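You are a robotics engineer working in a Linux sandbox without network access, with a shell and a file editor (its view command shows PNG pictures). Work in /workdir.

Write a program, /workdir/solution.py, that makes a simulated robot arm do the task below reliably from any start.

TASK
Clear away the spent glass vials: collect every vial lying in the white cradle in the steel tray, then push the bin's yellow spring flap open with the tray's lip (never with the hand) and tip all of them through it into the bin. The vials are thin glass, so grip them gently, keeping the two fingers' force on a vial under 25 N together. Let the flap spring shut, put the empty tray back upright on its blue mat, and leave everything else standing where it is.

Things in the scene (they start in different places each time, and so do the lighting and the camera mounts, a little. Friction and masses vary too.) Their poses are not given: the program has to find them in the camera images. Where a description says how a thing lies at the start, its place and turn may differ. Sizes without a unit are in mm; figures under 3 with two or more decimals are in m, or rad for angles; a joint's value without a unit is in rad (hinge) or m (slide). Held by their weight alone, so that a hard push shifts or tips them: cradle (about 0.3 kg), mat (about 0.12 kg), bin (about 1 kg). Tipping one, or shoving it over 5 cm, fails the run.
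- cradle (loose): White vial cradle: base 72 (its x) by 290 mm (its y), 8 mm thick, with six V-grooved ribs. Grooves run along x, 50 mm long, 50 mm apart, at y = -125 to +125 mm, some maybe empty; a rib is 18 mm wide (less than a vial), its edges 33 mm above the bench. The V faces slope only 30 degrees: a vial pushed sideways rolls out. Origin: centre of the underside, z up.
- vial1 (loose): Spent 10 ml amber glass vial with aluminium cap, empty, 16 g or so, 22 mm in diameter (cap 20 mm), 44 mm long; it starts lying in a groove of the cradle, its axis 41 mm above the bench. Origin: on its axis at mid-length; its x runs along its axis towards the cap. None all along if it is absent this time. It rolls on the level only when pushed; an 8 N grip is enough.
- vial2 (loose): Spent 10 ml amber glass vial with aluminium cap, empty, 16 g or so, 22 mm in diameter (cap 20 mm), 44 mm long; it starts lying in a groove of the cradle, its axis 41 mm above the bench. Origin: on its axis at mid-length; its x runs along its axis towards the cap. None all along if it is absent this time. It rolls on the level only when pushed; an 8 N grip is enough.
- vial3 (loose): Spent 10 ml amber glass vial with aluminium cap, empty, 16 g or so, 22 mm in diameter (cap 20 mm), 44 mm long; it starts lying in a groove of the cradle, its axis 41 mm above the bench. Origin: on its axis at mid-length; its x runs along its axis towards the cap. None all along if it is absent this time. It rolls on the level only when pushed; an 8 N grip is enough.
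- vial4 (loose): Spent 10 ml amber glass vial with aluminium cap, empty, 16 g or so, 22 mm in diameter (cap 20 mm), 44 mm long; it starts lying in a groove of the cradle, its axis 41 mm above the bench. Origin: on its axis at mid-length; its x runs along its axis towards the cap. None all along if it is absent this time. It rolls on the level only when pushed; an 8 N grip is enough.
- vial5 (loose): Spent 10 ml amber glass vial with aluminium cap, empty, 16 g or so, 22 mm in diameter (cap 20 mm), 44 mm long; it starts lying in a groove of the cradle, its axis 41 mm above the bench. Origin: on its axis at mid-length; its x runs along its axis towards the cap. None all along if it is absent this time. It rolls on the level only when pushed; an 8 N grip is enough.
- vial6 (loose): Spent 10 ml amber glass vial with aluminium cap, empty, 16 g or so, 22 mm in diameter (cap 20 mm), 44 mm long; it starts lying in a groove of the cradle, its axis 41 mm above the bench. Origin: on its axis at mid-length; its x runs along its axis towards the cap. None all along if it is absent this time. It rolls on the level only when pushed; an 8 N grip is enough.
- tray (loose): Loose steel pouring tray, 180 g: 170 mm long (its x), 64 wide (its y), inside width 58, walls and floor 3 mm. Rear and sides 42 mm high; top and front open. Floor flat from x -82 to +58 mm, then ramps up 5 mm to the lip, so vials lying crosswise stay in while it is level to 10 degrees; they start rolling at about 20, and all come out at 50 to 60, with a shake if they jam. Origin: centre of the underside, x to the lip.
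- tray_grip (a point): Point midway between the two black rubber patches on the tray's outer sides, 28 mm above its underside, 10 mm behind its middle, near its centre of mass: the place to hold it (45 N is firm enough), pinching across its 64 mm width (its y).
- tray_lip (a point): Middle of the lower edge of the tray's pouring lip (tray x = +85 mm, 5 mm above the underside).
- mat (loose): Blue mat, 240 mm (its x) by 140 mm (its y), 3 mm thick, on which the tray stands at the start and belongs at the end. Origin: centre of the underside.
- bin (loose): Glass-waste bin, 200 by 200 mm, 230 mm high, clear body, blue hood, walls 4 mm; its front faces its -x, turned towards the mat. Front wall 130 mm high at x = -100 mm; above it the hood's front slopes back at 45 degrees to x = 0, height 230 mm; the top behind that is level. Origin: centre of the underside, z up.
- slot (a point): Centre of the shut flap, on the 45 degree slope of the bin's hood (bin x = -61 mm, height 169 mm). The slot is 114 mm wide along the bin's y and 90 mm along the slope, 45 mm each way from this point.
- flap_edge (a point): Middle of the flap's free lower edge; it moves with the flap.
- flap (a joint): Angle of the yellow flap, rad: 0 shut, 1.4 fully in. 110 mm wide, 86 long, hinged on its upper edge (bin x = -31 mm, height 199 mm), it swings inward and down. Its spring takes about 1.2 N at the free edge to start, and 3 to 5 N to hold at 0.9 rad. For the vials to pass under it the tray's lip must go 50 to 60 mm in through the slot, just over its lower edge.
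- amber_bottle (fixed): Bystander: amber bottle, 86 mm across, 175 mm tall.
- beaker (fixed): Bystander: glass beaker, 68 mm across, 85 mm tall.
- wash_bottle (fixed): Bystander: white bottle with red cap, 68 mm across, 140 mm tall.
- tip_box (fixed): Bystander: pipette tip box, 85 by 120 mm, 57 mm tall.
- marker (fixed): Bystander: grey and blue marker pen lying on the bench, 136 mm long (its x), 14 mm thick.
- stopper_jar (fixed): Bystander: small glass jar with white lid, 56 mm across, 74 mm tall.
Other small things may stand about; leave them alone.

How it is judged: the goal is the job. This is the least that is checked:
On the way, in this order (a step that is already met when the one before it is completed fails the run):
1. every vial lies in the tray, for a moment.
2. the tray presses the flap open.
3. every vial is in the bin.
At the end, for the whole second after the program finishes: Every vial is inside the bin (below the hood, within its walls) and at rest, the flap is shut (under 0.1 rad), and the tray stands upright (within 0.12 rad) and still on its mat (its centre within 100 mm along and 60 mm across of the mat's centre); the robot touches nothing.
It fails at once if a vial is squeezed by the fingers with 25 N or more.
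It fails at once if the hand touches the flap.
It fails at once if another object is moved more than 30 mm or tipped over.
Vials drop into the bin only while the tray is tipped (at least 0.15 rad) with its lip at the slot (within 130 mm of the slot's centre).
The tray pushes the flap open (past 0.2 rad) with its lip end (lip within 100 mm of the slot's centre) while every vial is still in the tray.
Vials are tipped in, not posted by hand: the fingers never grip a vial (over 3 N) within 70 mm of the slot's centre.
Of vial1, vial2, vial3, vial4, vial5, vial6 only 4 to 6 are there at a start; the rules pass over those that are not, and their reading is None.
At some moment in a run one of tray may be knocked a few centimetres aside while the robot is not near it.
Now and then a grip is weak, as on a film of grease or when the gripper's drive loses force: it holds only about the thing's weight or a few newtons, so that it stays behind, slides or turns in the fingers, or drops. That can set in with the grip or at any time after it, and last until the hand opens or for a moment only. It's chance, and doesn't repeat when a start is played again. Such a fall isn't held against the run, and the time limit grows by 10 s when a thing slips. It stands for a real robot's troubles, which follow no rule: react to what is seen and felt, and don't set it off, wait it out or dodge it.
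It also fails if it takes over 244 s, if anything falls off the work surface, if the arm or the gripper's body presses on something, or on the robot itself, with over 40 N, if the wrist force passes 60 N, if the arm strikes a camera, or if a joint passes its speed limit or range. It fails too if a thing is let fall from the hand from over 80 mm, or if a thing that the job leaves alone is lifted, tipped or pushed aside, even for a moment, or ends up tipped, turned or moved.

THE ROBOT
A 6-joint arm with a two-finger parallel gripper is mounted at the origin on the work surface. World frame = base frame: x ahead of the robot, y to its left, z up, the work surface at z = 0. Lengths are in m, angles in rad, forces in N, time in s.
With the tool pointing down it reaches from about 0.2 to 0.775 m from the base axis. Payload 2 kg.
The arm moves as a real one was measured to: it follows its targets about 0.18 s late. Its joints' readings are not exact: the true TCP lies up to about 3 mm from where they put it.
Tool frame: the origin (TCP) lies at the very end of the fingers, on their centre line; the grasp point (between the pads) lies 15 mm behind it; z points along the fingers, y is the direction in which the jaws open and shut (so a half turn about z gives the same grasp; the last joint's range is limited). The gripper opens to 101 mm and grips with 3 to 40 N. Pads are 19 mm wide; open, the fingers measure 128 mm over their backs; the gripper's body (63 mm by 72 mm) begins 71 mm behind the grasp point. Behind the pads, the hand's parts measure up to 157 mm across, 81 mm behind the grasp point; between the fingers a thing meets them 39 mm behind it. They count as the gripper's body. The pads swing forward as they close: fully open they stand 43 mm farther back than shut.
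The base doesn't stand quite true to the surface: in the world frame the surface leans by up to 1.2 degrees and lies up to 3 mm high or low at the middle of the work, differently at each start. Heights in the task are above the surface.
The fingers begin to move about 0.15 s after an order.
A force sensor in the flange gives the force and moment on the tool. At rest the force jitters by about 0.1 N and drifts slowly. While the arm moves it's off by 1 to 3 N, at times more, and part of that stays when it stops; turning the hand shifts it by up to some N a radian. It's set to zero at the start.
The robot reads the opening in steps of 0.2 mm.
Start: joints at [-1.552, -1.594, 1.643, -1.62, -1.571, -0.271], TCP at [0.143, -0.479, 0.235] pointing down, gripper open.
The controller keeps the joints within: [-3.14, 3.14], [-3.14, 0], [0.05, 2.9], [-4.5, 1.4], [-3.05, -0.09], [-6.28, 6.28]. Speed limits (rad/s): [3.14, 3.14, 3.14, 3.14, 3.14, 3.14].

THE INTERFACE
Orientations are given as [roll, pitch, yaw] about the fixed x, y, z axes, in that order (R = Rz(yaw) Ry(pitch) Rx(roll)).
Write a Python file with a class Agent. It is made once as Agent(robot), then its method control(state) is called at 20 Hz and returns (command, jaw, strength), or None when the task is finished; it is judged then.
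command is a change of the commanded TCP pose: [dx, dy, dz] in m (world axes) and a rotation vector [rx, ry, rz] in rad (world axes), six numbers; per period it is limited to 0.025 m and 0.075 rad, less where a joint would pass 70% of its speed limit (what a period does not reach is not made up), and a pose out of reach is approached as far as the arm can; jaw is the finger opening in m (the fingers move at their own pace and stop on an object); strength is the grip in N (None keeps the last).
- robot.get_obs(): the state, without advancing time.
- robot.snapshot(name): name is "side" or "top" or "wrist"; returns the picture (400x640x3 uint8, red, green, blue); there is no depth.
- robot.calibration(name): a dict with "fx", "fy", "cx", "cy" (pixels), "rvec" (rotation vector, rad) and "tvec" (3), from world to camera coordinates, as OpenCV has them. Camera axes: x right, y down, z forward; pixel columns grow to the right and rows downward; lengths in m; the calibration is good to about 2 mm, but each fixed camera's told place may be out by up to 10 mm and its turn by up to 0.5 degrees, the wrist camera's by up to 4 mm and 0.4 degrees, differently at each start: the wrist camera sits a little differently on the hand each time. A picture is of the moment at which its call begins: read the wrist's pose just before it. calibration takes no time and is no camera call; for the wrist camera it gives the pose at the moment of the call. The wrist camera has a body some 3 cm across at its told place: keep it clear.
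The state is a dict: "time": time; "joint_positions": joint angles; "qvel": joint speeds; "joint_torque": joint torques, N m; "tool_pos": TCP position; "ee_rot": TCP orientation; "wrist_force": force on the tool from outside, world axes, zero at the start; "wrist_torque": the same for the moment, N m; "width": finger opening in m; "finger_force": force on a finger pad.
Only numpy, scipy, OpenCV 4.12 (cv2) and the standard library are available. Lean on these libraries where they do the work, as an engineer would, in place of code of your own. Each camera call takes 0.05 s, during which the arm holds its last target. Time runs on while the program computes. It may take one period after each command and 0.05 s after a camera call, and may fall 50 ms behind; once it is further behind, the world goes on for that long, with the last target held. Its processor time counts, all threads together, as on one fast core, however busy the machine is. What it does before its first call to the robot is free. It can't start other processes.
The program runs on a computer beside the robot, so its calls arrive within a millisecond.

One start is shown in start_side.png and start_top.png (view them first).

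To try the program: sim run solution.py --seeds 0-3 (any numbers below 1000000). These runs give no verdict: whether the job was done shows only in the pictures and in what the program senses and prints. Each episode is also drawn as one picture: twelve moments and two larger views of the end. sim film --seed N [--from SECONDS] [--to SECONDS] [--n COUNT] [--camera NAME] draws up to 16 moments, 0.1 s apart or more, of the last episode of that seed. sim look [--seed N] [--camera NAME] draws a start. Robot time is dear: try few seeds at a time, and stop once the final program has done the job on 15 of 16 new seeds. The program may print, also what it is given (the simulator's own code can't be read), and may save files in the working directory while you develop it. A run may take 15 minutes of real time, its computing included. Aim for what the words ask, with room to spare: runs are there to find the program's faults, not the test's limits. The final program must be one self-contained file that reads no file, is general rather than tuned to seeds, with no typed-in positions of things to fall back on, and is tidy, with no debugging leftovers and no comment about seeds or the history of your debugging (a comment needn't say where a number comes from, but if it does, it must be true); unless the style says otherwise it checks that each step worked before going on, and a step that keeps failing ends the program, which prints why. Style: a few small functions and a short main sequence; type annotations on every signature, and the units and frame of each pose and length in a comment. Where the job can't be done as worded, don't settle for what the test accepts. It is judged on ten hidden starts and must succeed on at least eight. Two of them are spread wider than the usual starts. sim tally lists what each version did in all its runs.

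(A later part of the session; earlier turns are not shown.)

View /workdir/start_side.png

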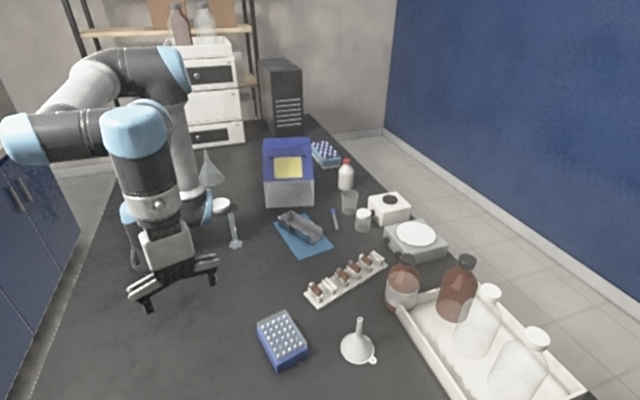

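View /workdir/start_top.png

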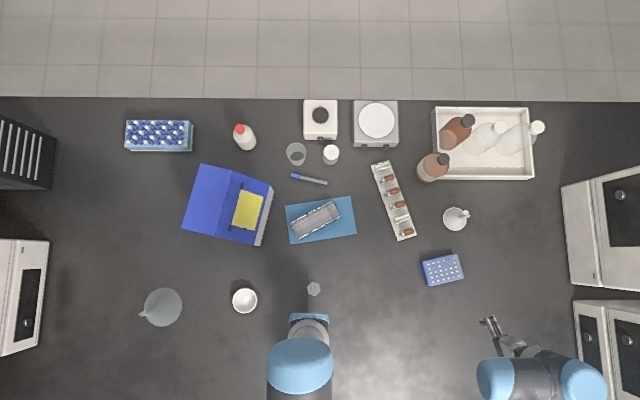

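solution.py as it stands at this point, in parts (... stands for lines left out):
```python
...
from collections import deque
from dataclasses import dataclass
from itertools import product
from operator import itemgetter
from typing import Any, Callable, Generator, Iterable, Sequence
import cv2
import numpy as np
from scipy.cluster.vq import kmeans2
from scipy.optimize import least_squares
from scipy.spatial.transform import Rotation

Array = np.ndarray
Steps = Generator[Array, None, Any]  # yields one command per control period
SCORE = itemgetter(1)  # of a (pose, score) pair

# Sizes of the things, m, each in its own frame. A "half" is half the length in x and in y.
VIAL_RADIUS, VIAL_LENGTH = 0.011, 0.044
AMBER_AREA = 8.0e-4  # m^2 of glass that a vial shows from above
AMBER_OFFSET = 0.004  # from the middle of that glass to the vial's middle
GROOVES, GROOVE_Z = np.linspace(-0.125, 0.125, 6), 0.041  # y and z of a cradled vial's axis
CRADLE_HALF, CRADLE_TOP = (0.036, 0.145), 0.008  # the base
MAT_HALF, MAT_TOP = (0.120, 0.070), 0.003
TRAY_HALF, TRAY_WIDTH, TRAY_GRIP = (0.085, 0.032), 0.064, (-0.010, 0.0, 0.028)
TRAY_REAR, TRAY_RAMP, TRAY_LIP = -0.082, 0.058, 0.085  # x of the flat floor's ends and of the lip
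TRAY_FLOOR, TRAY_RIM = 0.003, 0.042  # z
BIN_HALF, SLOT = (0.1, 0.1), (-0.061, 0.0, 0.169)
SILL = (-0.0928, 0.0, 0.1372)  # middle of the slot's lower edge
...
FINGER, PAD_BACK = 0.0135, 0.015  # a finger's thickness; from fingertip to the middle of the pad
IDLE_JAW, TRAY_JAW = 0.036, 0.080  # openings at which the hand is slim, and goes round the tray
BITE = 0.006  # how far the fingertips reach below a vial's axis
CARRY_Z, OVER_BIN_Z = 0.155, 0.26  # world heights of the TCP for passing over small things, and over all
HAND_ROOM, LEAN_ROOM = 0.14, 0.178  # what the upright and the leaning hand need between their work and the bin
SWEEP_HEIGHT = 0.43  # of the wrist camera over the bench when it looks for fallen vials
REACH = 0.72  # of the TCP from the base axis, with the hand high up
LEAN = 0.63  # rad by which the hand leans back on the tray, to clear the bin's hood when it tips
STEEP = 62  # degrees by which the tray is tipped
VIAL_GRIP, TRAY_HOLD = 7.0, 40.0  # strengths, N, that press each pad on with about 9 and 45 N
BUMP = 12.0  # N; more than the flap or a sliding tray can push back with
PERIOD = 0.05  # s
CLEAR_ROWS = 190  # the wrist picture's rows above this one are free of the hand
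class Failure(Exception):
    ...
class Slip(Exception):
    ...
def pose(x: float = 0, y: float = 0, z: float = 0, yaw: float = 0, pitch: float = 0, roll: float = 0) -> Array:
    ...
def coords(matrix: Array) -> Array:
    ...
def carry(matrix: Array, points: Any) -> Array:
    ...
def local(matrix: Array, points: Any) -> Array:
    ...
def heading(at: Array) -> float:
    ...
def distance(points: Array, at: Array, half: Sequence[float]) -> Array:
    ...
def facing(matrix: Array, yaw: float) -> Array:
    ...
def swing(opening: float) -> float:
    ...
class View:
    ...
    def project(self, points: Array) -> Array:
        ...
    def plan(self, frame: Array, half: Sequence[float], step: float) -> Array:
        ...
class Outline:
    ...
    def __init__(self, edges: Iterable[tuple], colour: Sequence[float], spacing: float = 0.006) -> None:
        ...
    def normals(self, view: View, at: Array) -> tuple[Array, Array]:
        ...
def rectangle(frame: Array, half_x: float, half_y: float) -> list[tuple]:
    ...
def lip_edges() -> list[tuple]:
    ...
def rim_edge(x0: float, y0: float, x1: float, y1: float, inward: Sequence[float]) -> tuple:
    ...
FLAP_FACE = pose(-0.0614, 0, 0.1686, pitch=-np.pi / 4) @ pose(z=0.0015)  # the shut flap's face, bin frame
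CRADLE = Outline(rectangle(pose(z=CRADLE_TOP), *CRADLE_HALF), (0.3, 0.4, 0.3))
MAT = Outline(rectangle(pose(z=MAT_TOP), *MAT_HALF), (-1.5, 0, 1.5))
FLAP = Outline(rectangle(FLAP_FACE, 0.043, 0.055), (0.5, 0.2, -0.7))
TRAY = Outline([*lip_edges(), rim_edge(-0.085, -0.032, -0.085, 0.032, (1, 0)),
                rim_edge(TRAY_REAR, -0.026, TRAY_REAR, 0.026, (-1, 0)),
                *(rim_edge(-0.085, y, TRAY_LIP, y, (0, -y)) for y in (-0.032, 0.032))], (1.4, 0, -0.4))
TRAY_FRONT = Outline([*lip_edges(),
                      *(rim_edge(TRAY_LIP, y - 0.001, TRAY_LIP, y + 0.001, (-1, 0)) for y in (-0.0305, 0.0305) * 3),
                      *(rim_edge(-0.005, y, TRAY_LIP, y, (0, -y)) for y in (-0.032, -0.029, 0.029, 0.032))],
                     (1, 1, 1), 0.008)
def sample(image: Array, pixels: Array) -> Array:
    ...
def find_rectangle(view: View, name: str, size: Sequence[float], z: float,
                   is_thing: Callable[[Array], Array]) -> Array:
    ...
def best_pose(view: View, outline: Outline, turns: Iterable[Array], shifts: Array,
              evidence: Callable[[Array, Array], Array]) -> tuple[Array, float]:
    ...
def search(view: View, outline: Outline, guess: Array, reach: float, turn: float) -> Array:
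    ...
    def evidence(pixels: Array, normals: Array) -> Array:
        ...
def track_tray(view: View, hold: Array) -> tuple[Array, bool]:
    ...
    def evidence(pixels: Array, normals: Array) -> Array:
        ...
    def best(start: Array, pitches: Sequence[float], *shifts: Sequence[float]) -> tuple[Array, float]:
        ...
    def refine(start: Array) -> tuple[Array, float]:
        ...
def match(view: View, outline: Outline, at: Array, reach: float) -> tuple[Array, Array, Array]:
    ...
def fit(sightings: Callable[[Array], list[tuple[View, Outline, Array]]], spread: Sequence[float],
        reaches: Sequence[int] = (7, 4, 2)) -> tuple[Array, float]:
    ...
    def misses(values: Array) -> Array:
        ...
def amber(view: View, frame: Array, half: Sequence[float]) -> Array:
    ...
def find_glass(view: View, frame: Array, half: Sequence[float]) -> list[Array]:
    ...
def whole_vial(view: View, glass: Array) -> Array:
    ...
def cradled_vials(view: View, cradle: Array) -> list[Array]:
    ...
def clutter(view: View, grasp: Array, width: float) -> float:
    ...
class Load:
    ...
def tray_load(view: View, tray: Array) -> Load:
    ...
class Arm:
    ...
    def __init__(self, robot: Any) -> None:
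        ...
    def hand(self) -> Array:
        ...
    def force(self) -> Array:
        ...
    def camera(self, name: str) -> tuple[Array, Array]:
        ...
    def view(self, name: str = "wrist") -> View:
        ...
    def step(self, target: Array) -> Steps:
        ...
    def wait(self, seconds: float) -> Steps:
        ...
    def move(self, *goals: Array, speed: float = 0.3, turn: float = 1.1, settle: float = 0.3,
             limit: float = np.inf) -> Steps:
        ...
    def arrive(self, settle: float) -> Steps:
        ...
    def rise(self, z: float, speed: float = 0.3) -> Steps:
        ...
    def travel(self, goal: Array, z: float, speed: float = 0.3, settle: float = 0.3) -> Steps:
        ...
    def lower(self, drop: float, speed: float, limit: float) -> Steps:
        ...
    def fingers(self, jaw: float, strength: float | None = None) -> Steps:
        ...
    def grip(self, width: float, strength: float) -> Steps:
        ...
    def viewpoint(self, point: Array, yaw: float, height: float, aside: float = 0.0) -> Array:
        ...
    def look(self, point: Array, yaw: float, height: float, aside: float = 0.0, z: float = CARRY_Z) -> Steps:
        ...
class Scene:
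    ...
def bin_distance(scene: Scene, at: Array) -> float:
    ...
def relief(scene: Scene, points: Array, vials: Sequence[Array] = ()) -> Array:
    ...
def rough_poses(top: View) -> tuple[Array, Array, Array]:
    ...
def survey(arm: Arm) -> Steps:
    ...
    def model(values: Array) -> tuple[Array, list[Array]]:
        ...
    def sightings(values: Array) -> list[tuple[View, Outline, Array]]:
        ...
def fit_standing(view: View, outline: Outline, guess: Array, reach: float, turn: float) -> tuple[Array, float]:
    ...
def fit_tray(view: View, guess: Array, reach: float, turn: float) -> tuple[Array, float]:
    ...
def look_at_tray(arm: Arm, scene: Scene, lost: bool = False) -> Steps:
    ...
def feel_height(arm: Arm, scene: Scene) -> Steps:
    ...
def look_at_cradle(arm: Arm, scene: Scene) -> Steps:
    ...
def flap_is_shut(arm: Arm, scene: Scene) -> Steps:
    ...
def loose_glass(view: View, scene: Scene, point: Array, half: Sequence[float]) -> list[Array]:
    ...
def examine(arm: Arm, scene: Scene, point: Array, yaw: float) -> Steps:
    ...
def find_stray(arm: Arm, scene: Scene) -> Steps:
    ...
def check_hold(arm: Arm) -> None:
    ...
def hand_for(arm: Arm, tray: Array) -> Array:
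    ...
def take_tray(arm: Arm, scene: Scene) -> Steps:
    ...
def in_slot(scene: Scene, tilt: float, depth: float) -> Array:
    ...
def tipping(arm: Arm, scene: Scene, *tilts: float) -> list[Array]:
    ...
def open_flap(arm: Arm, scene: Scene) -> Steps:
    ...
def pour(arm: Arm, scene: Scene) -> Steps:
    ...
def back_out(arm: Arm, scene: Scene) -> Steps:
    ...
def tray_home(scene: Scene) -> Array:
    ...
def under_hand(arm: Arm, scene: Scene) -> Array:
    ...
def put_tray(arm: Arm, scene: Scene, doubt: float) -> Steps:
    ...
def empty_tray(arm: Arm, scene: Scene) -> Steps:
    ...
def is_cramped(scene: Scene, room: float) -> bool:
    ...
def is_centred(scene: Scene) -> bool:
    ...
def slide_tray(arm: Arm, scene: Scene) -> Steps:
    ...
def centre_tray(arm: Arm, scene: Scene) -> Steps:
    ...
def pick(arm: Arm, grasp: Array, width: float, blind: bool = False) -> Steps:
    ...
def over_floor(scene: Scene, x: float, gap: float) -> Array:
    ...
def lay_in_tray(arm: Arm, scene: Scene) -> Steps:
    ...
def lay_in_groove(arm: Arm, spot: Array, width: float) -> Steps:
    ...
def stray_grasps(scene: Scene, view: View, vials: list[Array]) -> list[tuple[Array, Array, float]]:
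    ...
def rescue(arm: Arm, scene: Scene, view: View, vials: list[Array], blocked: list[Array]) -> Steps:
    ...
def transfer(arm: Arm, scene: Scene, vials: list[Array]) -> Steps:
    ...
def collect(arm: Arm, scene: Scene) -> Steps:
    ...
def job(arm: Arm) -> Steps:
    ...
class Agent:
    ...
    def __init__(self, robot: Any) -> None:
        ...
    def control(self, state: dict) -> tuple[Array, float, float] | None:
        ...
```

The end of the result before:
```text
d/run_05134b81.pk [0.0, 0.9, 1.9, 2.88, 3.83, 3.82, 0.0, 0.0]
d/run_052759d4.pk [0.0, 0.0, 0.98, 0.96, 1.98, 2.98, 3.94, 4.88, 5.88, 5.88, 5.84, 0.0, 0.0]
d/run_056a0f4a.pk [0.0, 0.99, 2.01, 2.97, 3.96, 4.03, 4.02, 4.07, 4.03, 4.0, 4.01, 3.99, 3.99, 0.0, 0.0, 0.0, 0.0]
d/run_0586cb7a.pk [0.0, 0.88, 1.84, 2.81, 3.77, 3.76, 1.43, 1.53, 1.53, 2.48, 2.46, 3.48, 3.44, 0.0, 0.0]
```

```bash
cd /workdir && sed -i 's/^AMBER_AREA = 8.0e-4/AMBER_AREA = 7.8e-4/' solution.py && sim run solution.py --seeds 2001-2004
```

```text
seed 2001: ran (137.77 s, 1.82 s of it while the program computed)
  peaks (forces smoothed over 0.04 s; joint_speed as a share of its limit): {'wrist_N': 13.22, 'joint_speed': 0.56}
  printed:
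    The tray is empty on its mat, the flap is shut and no vial is left in sight.
seed 2002: ran (144.19 s, 2.39 s of it while the program computed)
  peaks (forces smoothed over 0.04 s; joint_speed as a share of its limit): {'wrist_N': 14.54, 'joint_speed': 0.52}
  printed:
    Putting the tray down: the tray moved in the fingers.
    The tray is empty on its mat, the flap is shut and no vial is left in sight.
seed 2003: ran (134.99 s, 2.09 s of it while the program computed)
  peaks (forces smoothed over 0.04 s; joint_speed as a share of its limit): {'wrist_N': 10.74, 'joint_speed': 0.48}
  printed:
    The tray is empty on its mat, the flap is shut and no vial is left in sight.
seed 2004: ran (143.92 s, 2.47 s of it while the program computed)
  peaks (forces smoothed over 0.04 s; joint_speed as a share of its limit): {'wrist_N': 14.2, 'joint_speed': 0.52}
  printed:
    The tray is empty on its mat, the flap is shut and no vial is left in sight.
seed 2001 drawn, picture: /workdir/pics/film_28_2001.png
seed 2002 drawn, picture: /workdir/pics/film_28_2002.png
seed 2003 drawn, picture: /workdir/pics/film_28_2003.png
seed 2004 drawn, picture: /workdir/pics/film_28_2004.png
4 run
```

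View /workdir/pics/film_28_2001.png

View /workdir/pics/film_28_2002.png

View /workdir/pics/film_28_2003.png

View /workdir/pics/film_28_2004.png

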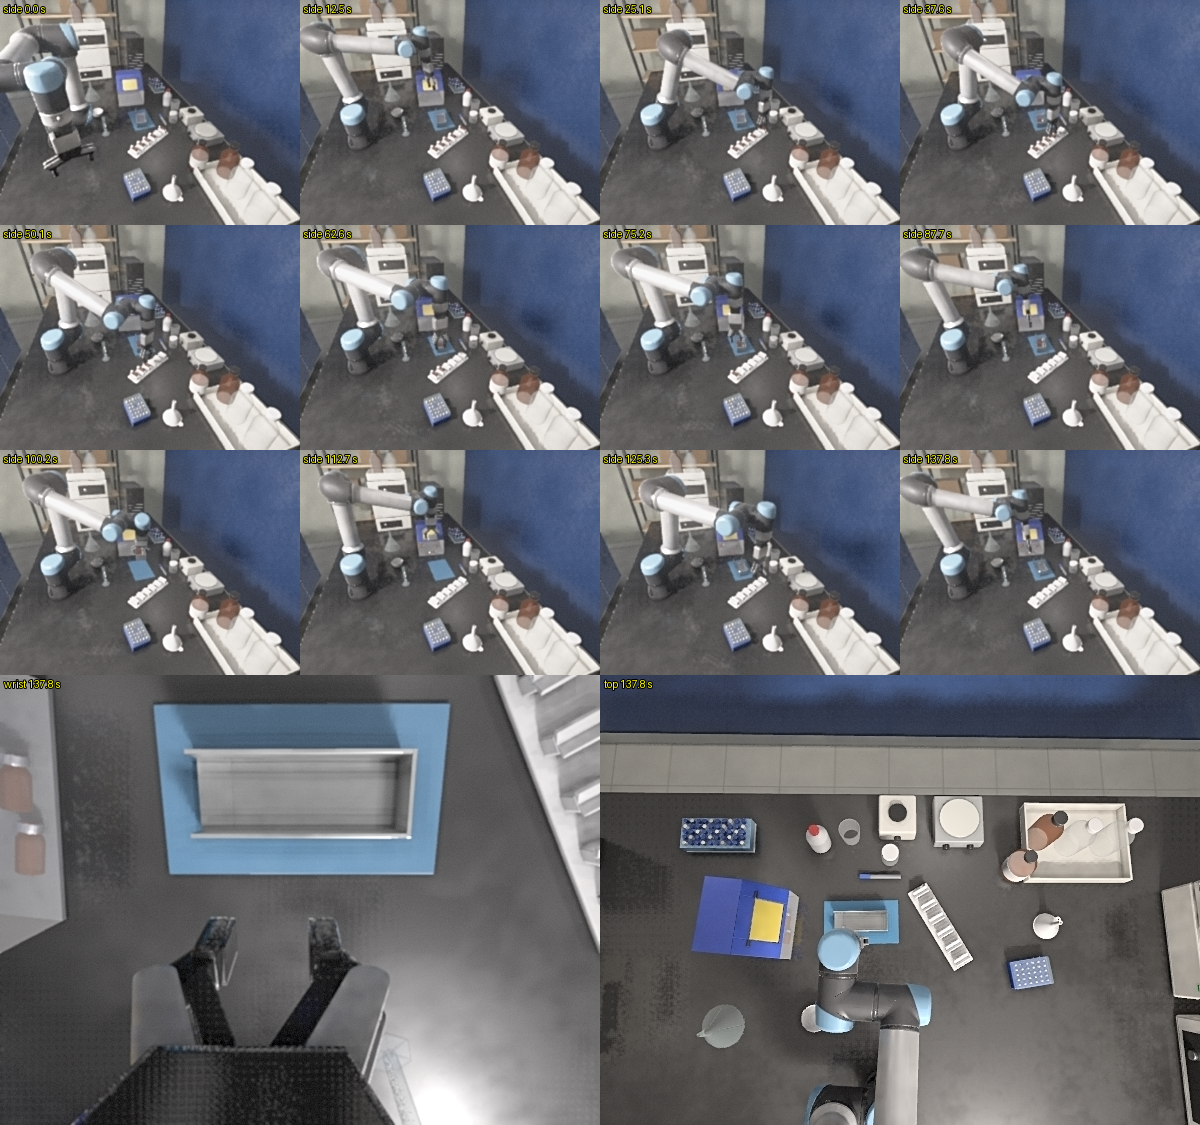

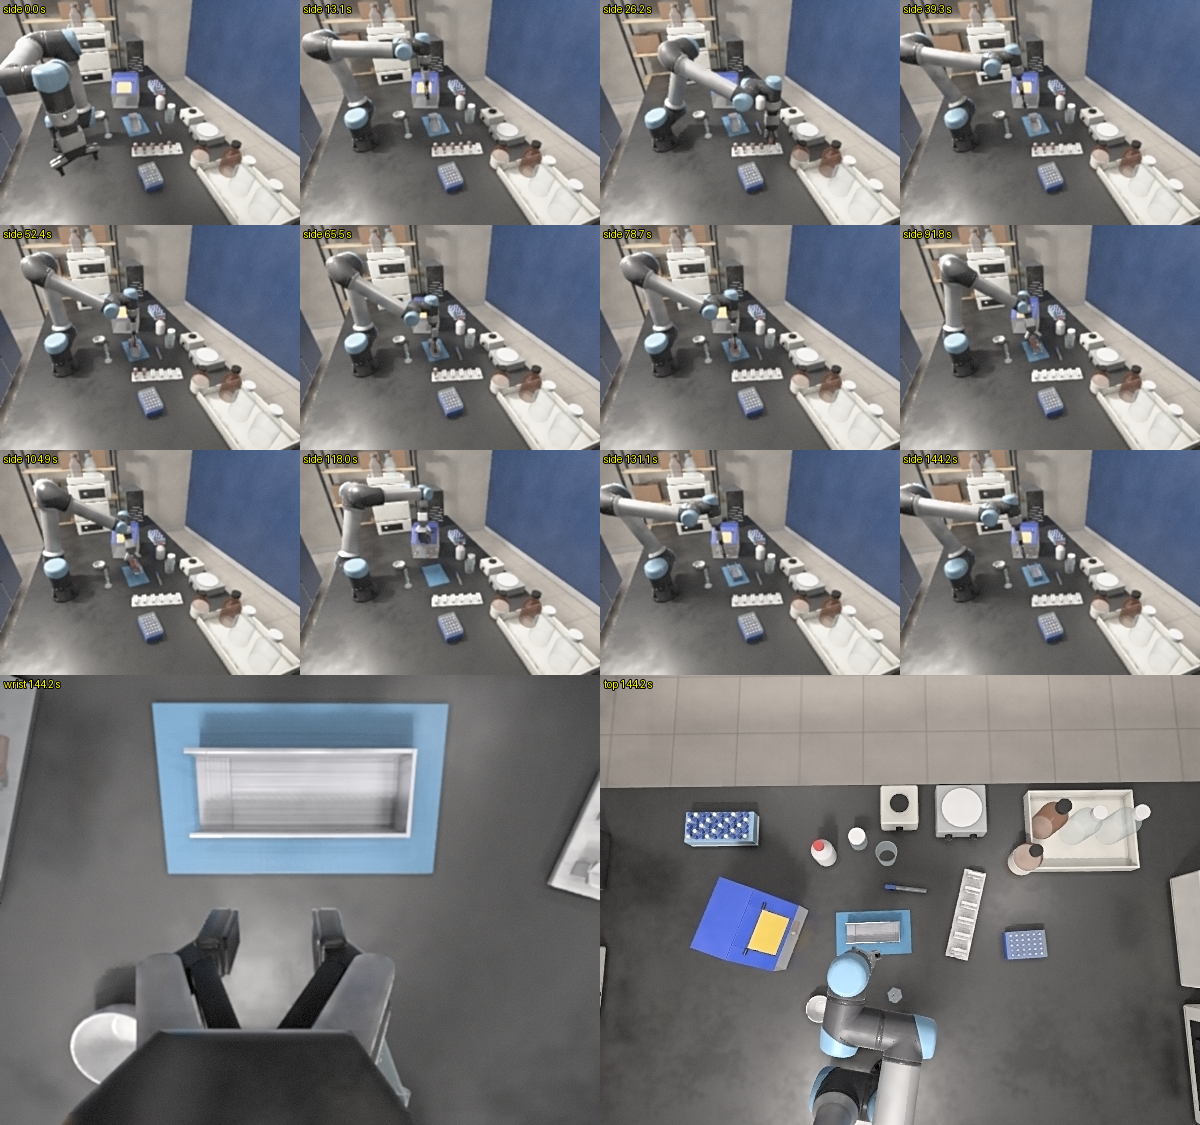

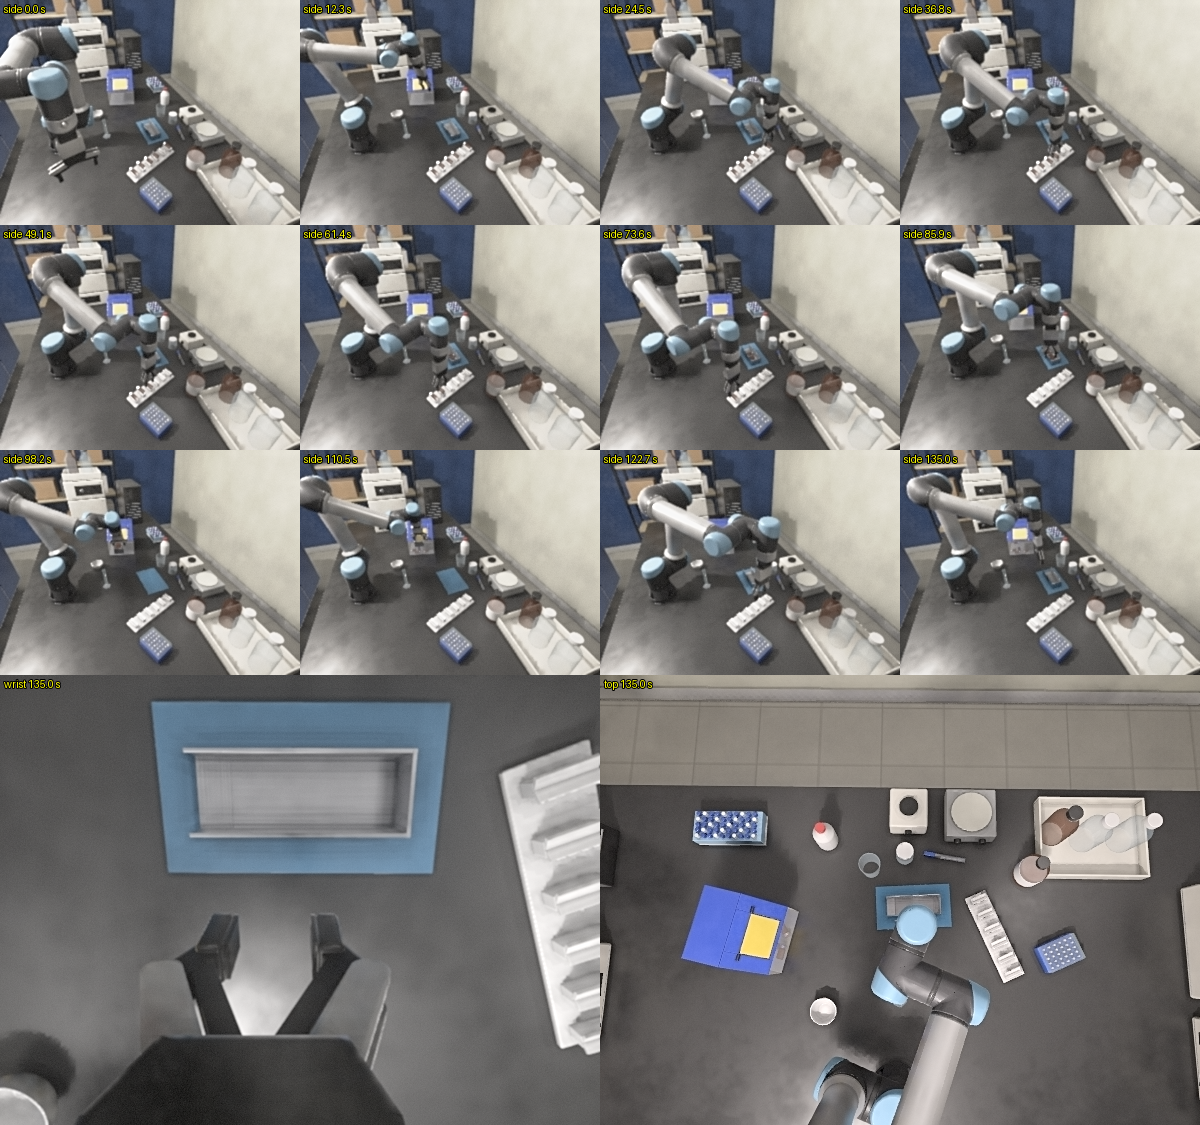

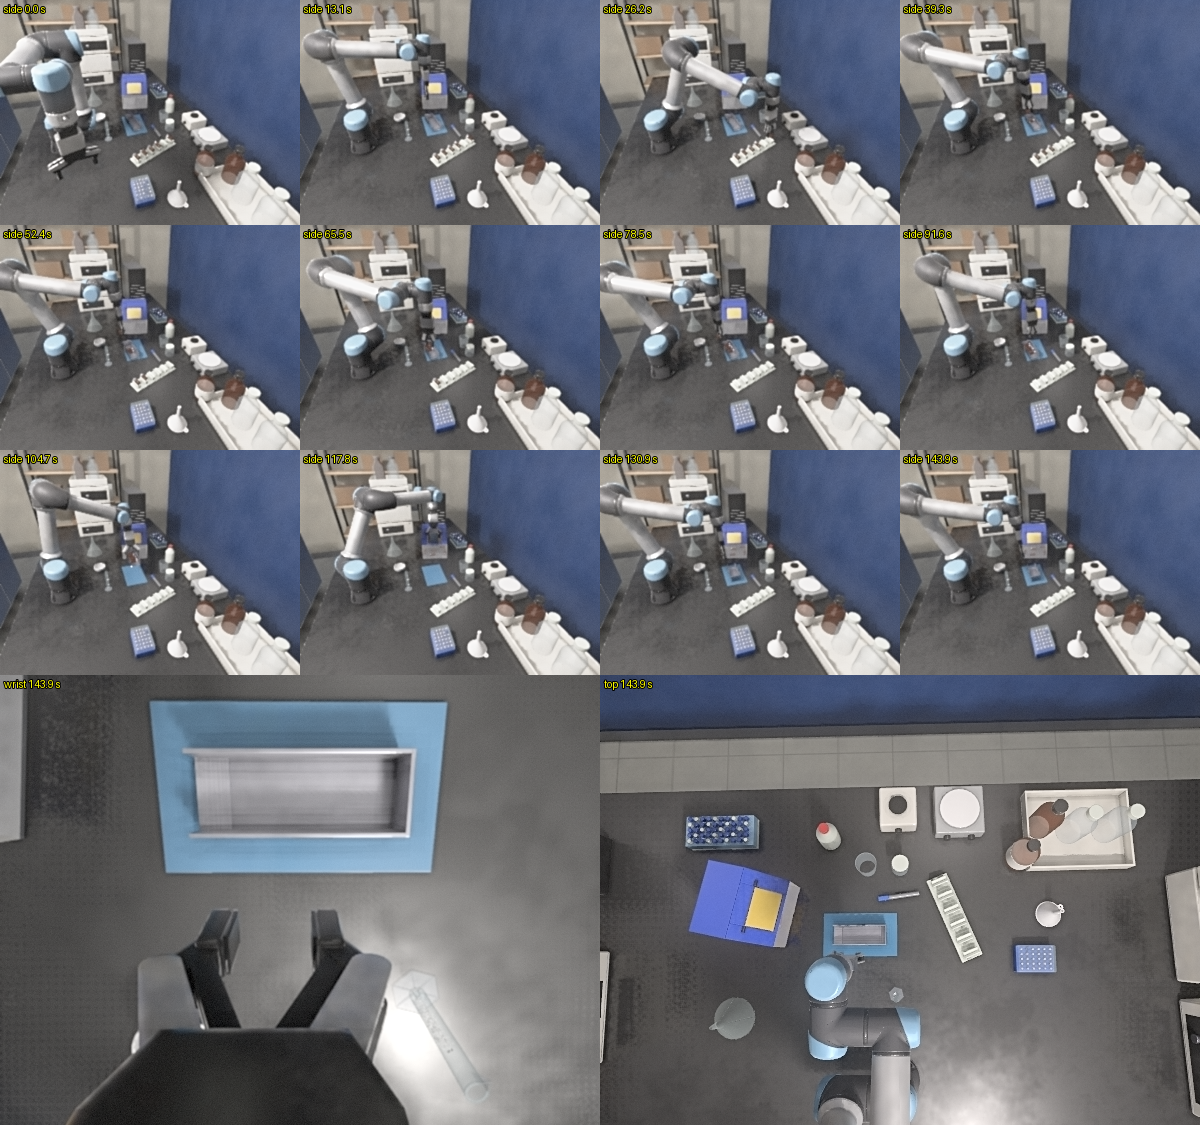

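```bash
cd /workdir && sim run solution.py --seeds 2005-2008; sim tally | tail -2
```

```text
seed 2005: ran (127.79 s, 2.54 s of it while the program computed)
  peaks (forces smoothed over 0.04 s; joint_speed as a share of its limit): {'wrist_N': 13.69, 'joint_speed': 0.54}
  printed:
    The tray is empty on its mat, the flap is shut and no vial is left in sight.
seed 2006: ran (164.19 s, 2.14 s of it while the program computed)
  peaks (forces smoothed over 0.04 s; joint_speed as a share of its limit): {'wrist_N': 14.96, 'joint_speed': 0.48}
  printed:
    Putting the tray down: the tray moved in the fingers.
    The tray is empty on its mat, the flap is shut and no vial is left in sight.
seed 2007: ran (155.47 s, 2.62 s of it while the program computed)
  peaks (forces smoothed over 0.04 s; joint_speed as a share of its limit): {'wrist_N': 24.35, 'joint_speed': 0.47}
  printed:
    Missed a vial: it left the fingers.
    The tray is empty on its mat, the flap is shut and no vial is left in sight.
seed 2008: ran (152.84 s, 2.44 s of it while the program computed)
  peaks (forces smoothed over 0.04 s; joint_speed as a share of its limit): {'wrist_N': 18.07, 'joint_speed': 0.48}
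  printed:
    The tray is empty on its mat, the flap is shut and no vial is left in sight.
seed 2005 drawn, picture: /workdir/pics/film_32_2005.png
seed 2006 drawn, picture: /workdir/pics/film_32_2006.png
seed 2007 drawn, picture: /workdir/pics/film_32_2007.png
seed 2008 drawn, picture: /workdir/pics/film_32_2008.png
4 run
version 12, dev.py: 2 runs, on seeds 27-28; peak wrist force 19 N, highest fall 75 mm, largest shift of a thing to be left alone 0 mm
version 13, solution.py as it stands: 8 runs, on seeds 2001-2008; peak wrist force 24 N, highest fall 92 mm, largest shift of a thing to be left alone 0 mm
```

View /workdir/pics/film_32_2005.png

View /workdir/pics/film_32_2006.png

View /workdir/pics/film_32_2007.png

View /workdir/pics/film_32_2008.png

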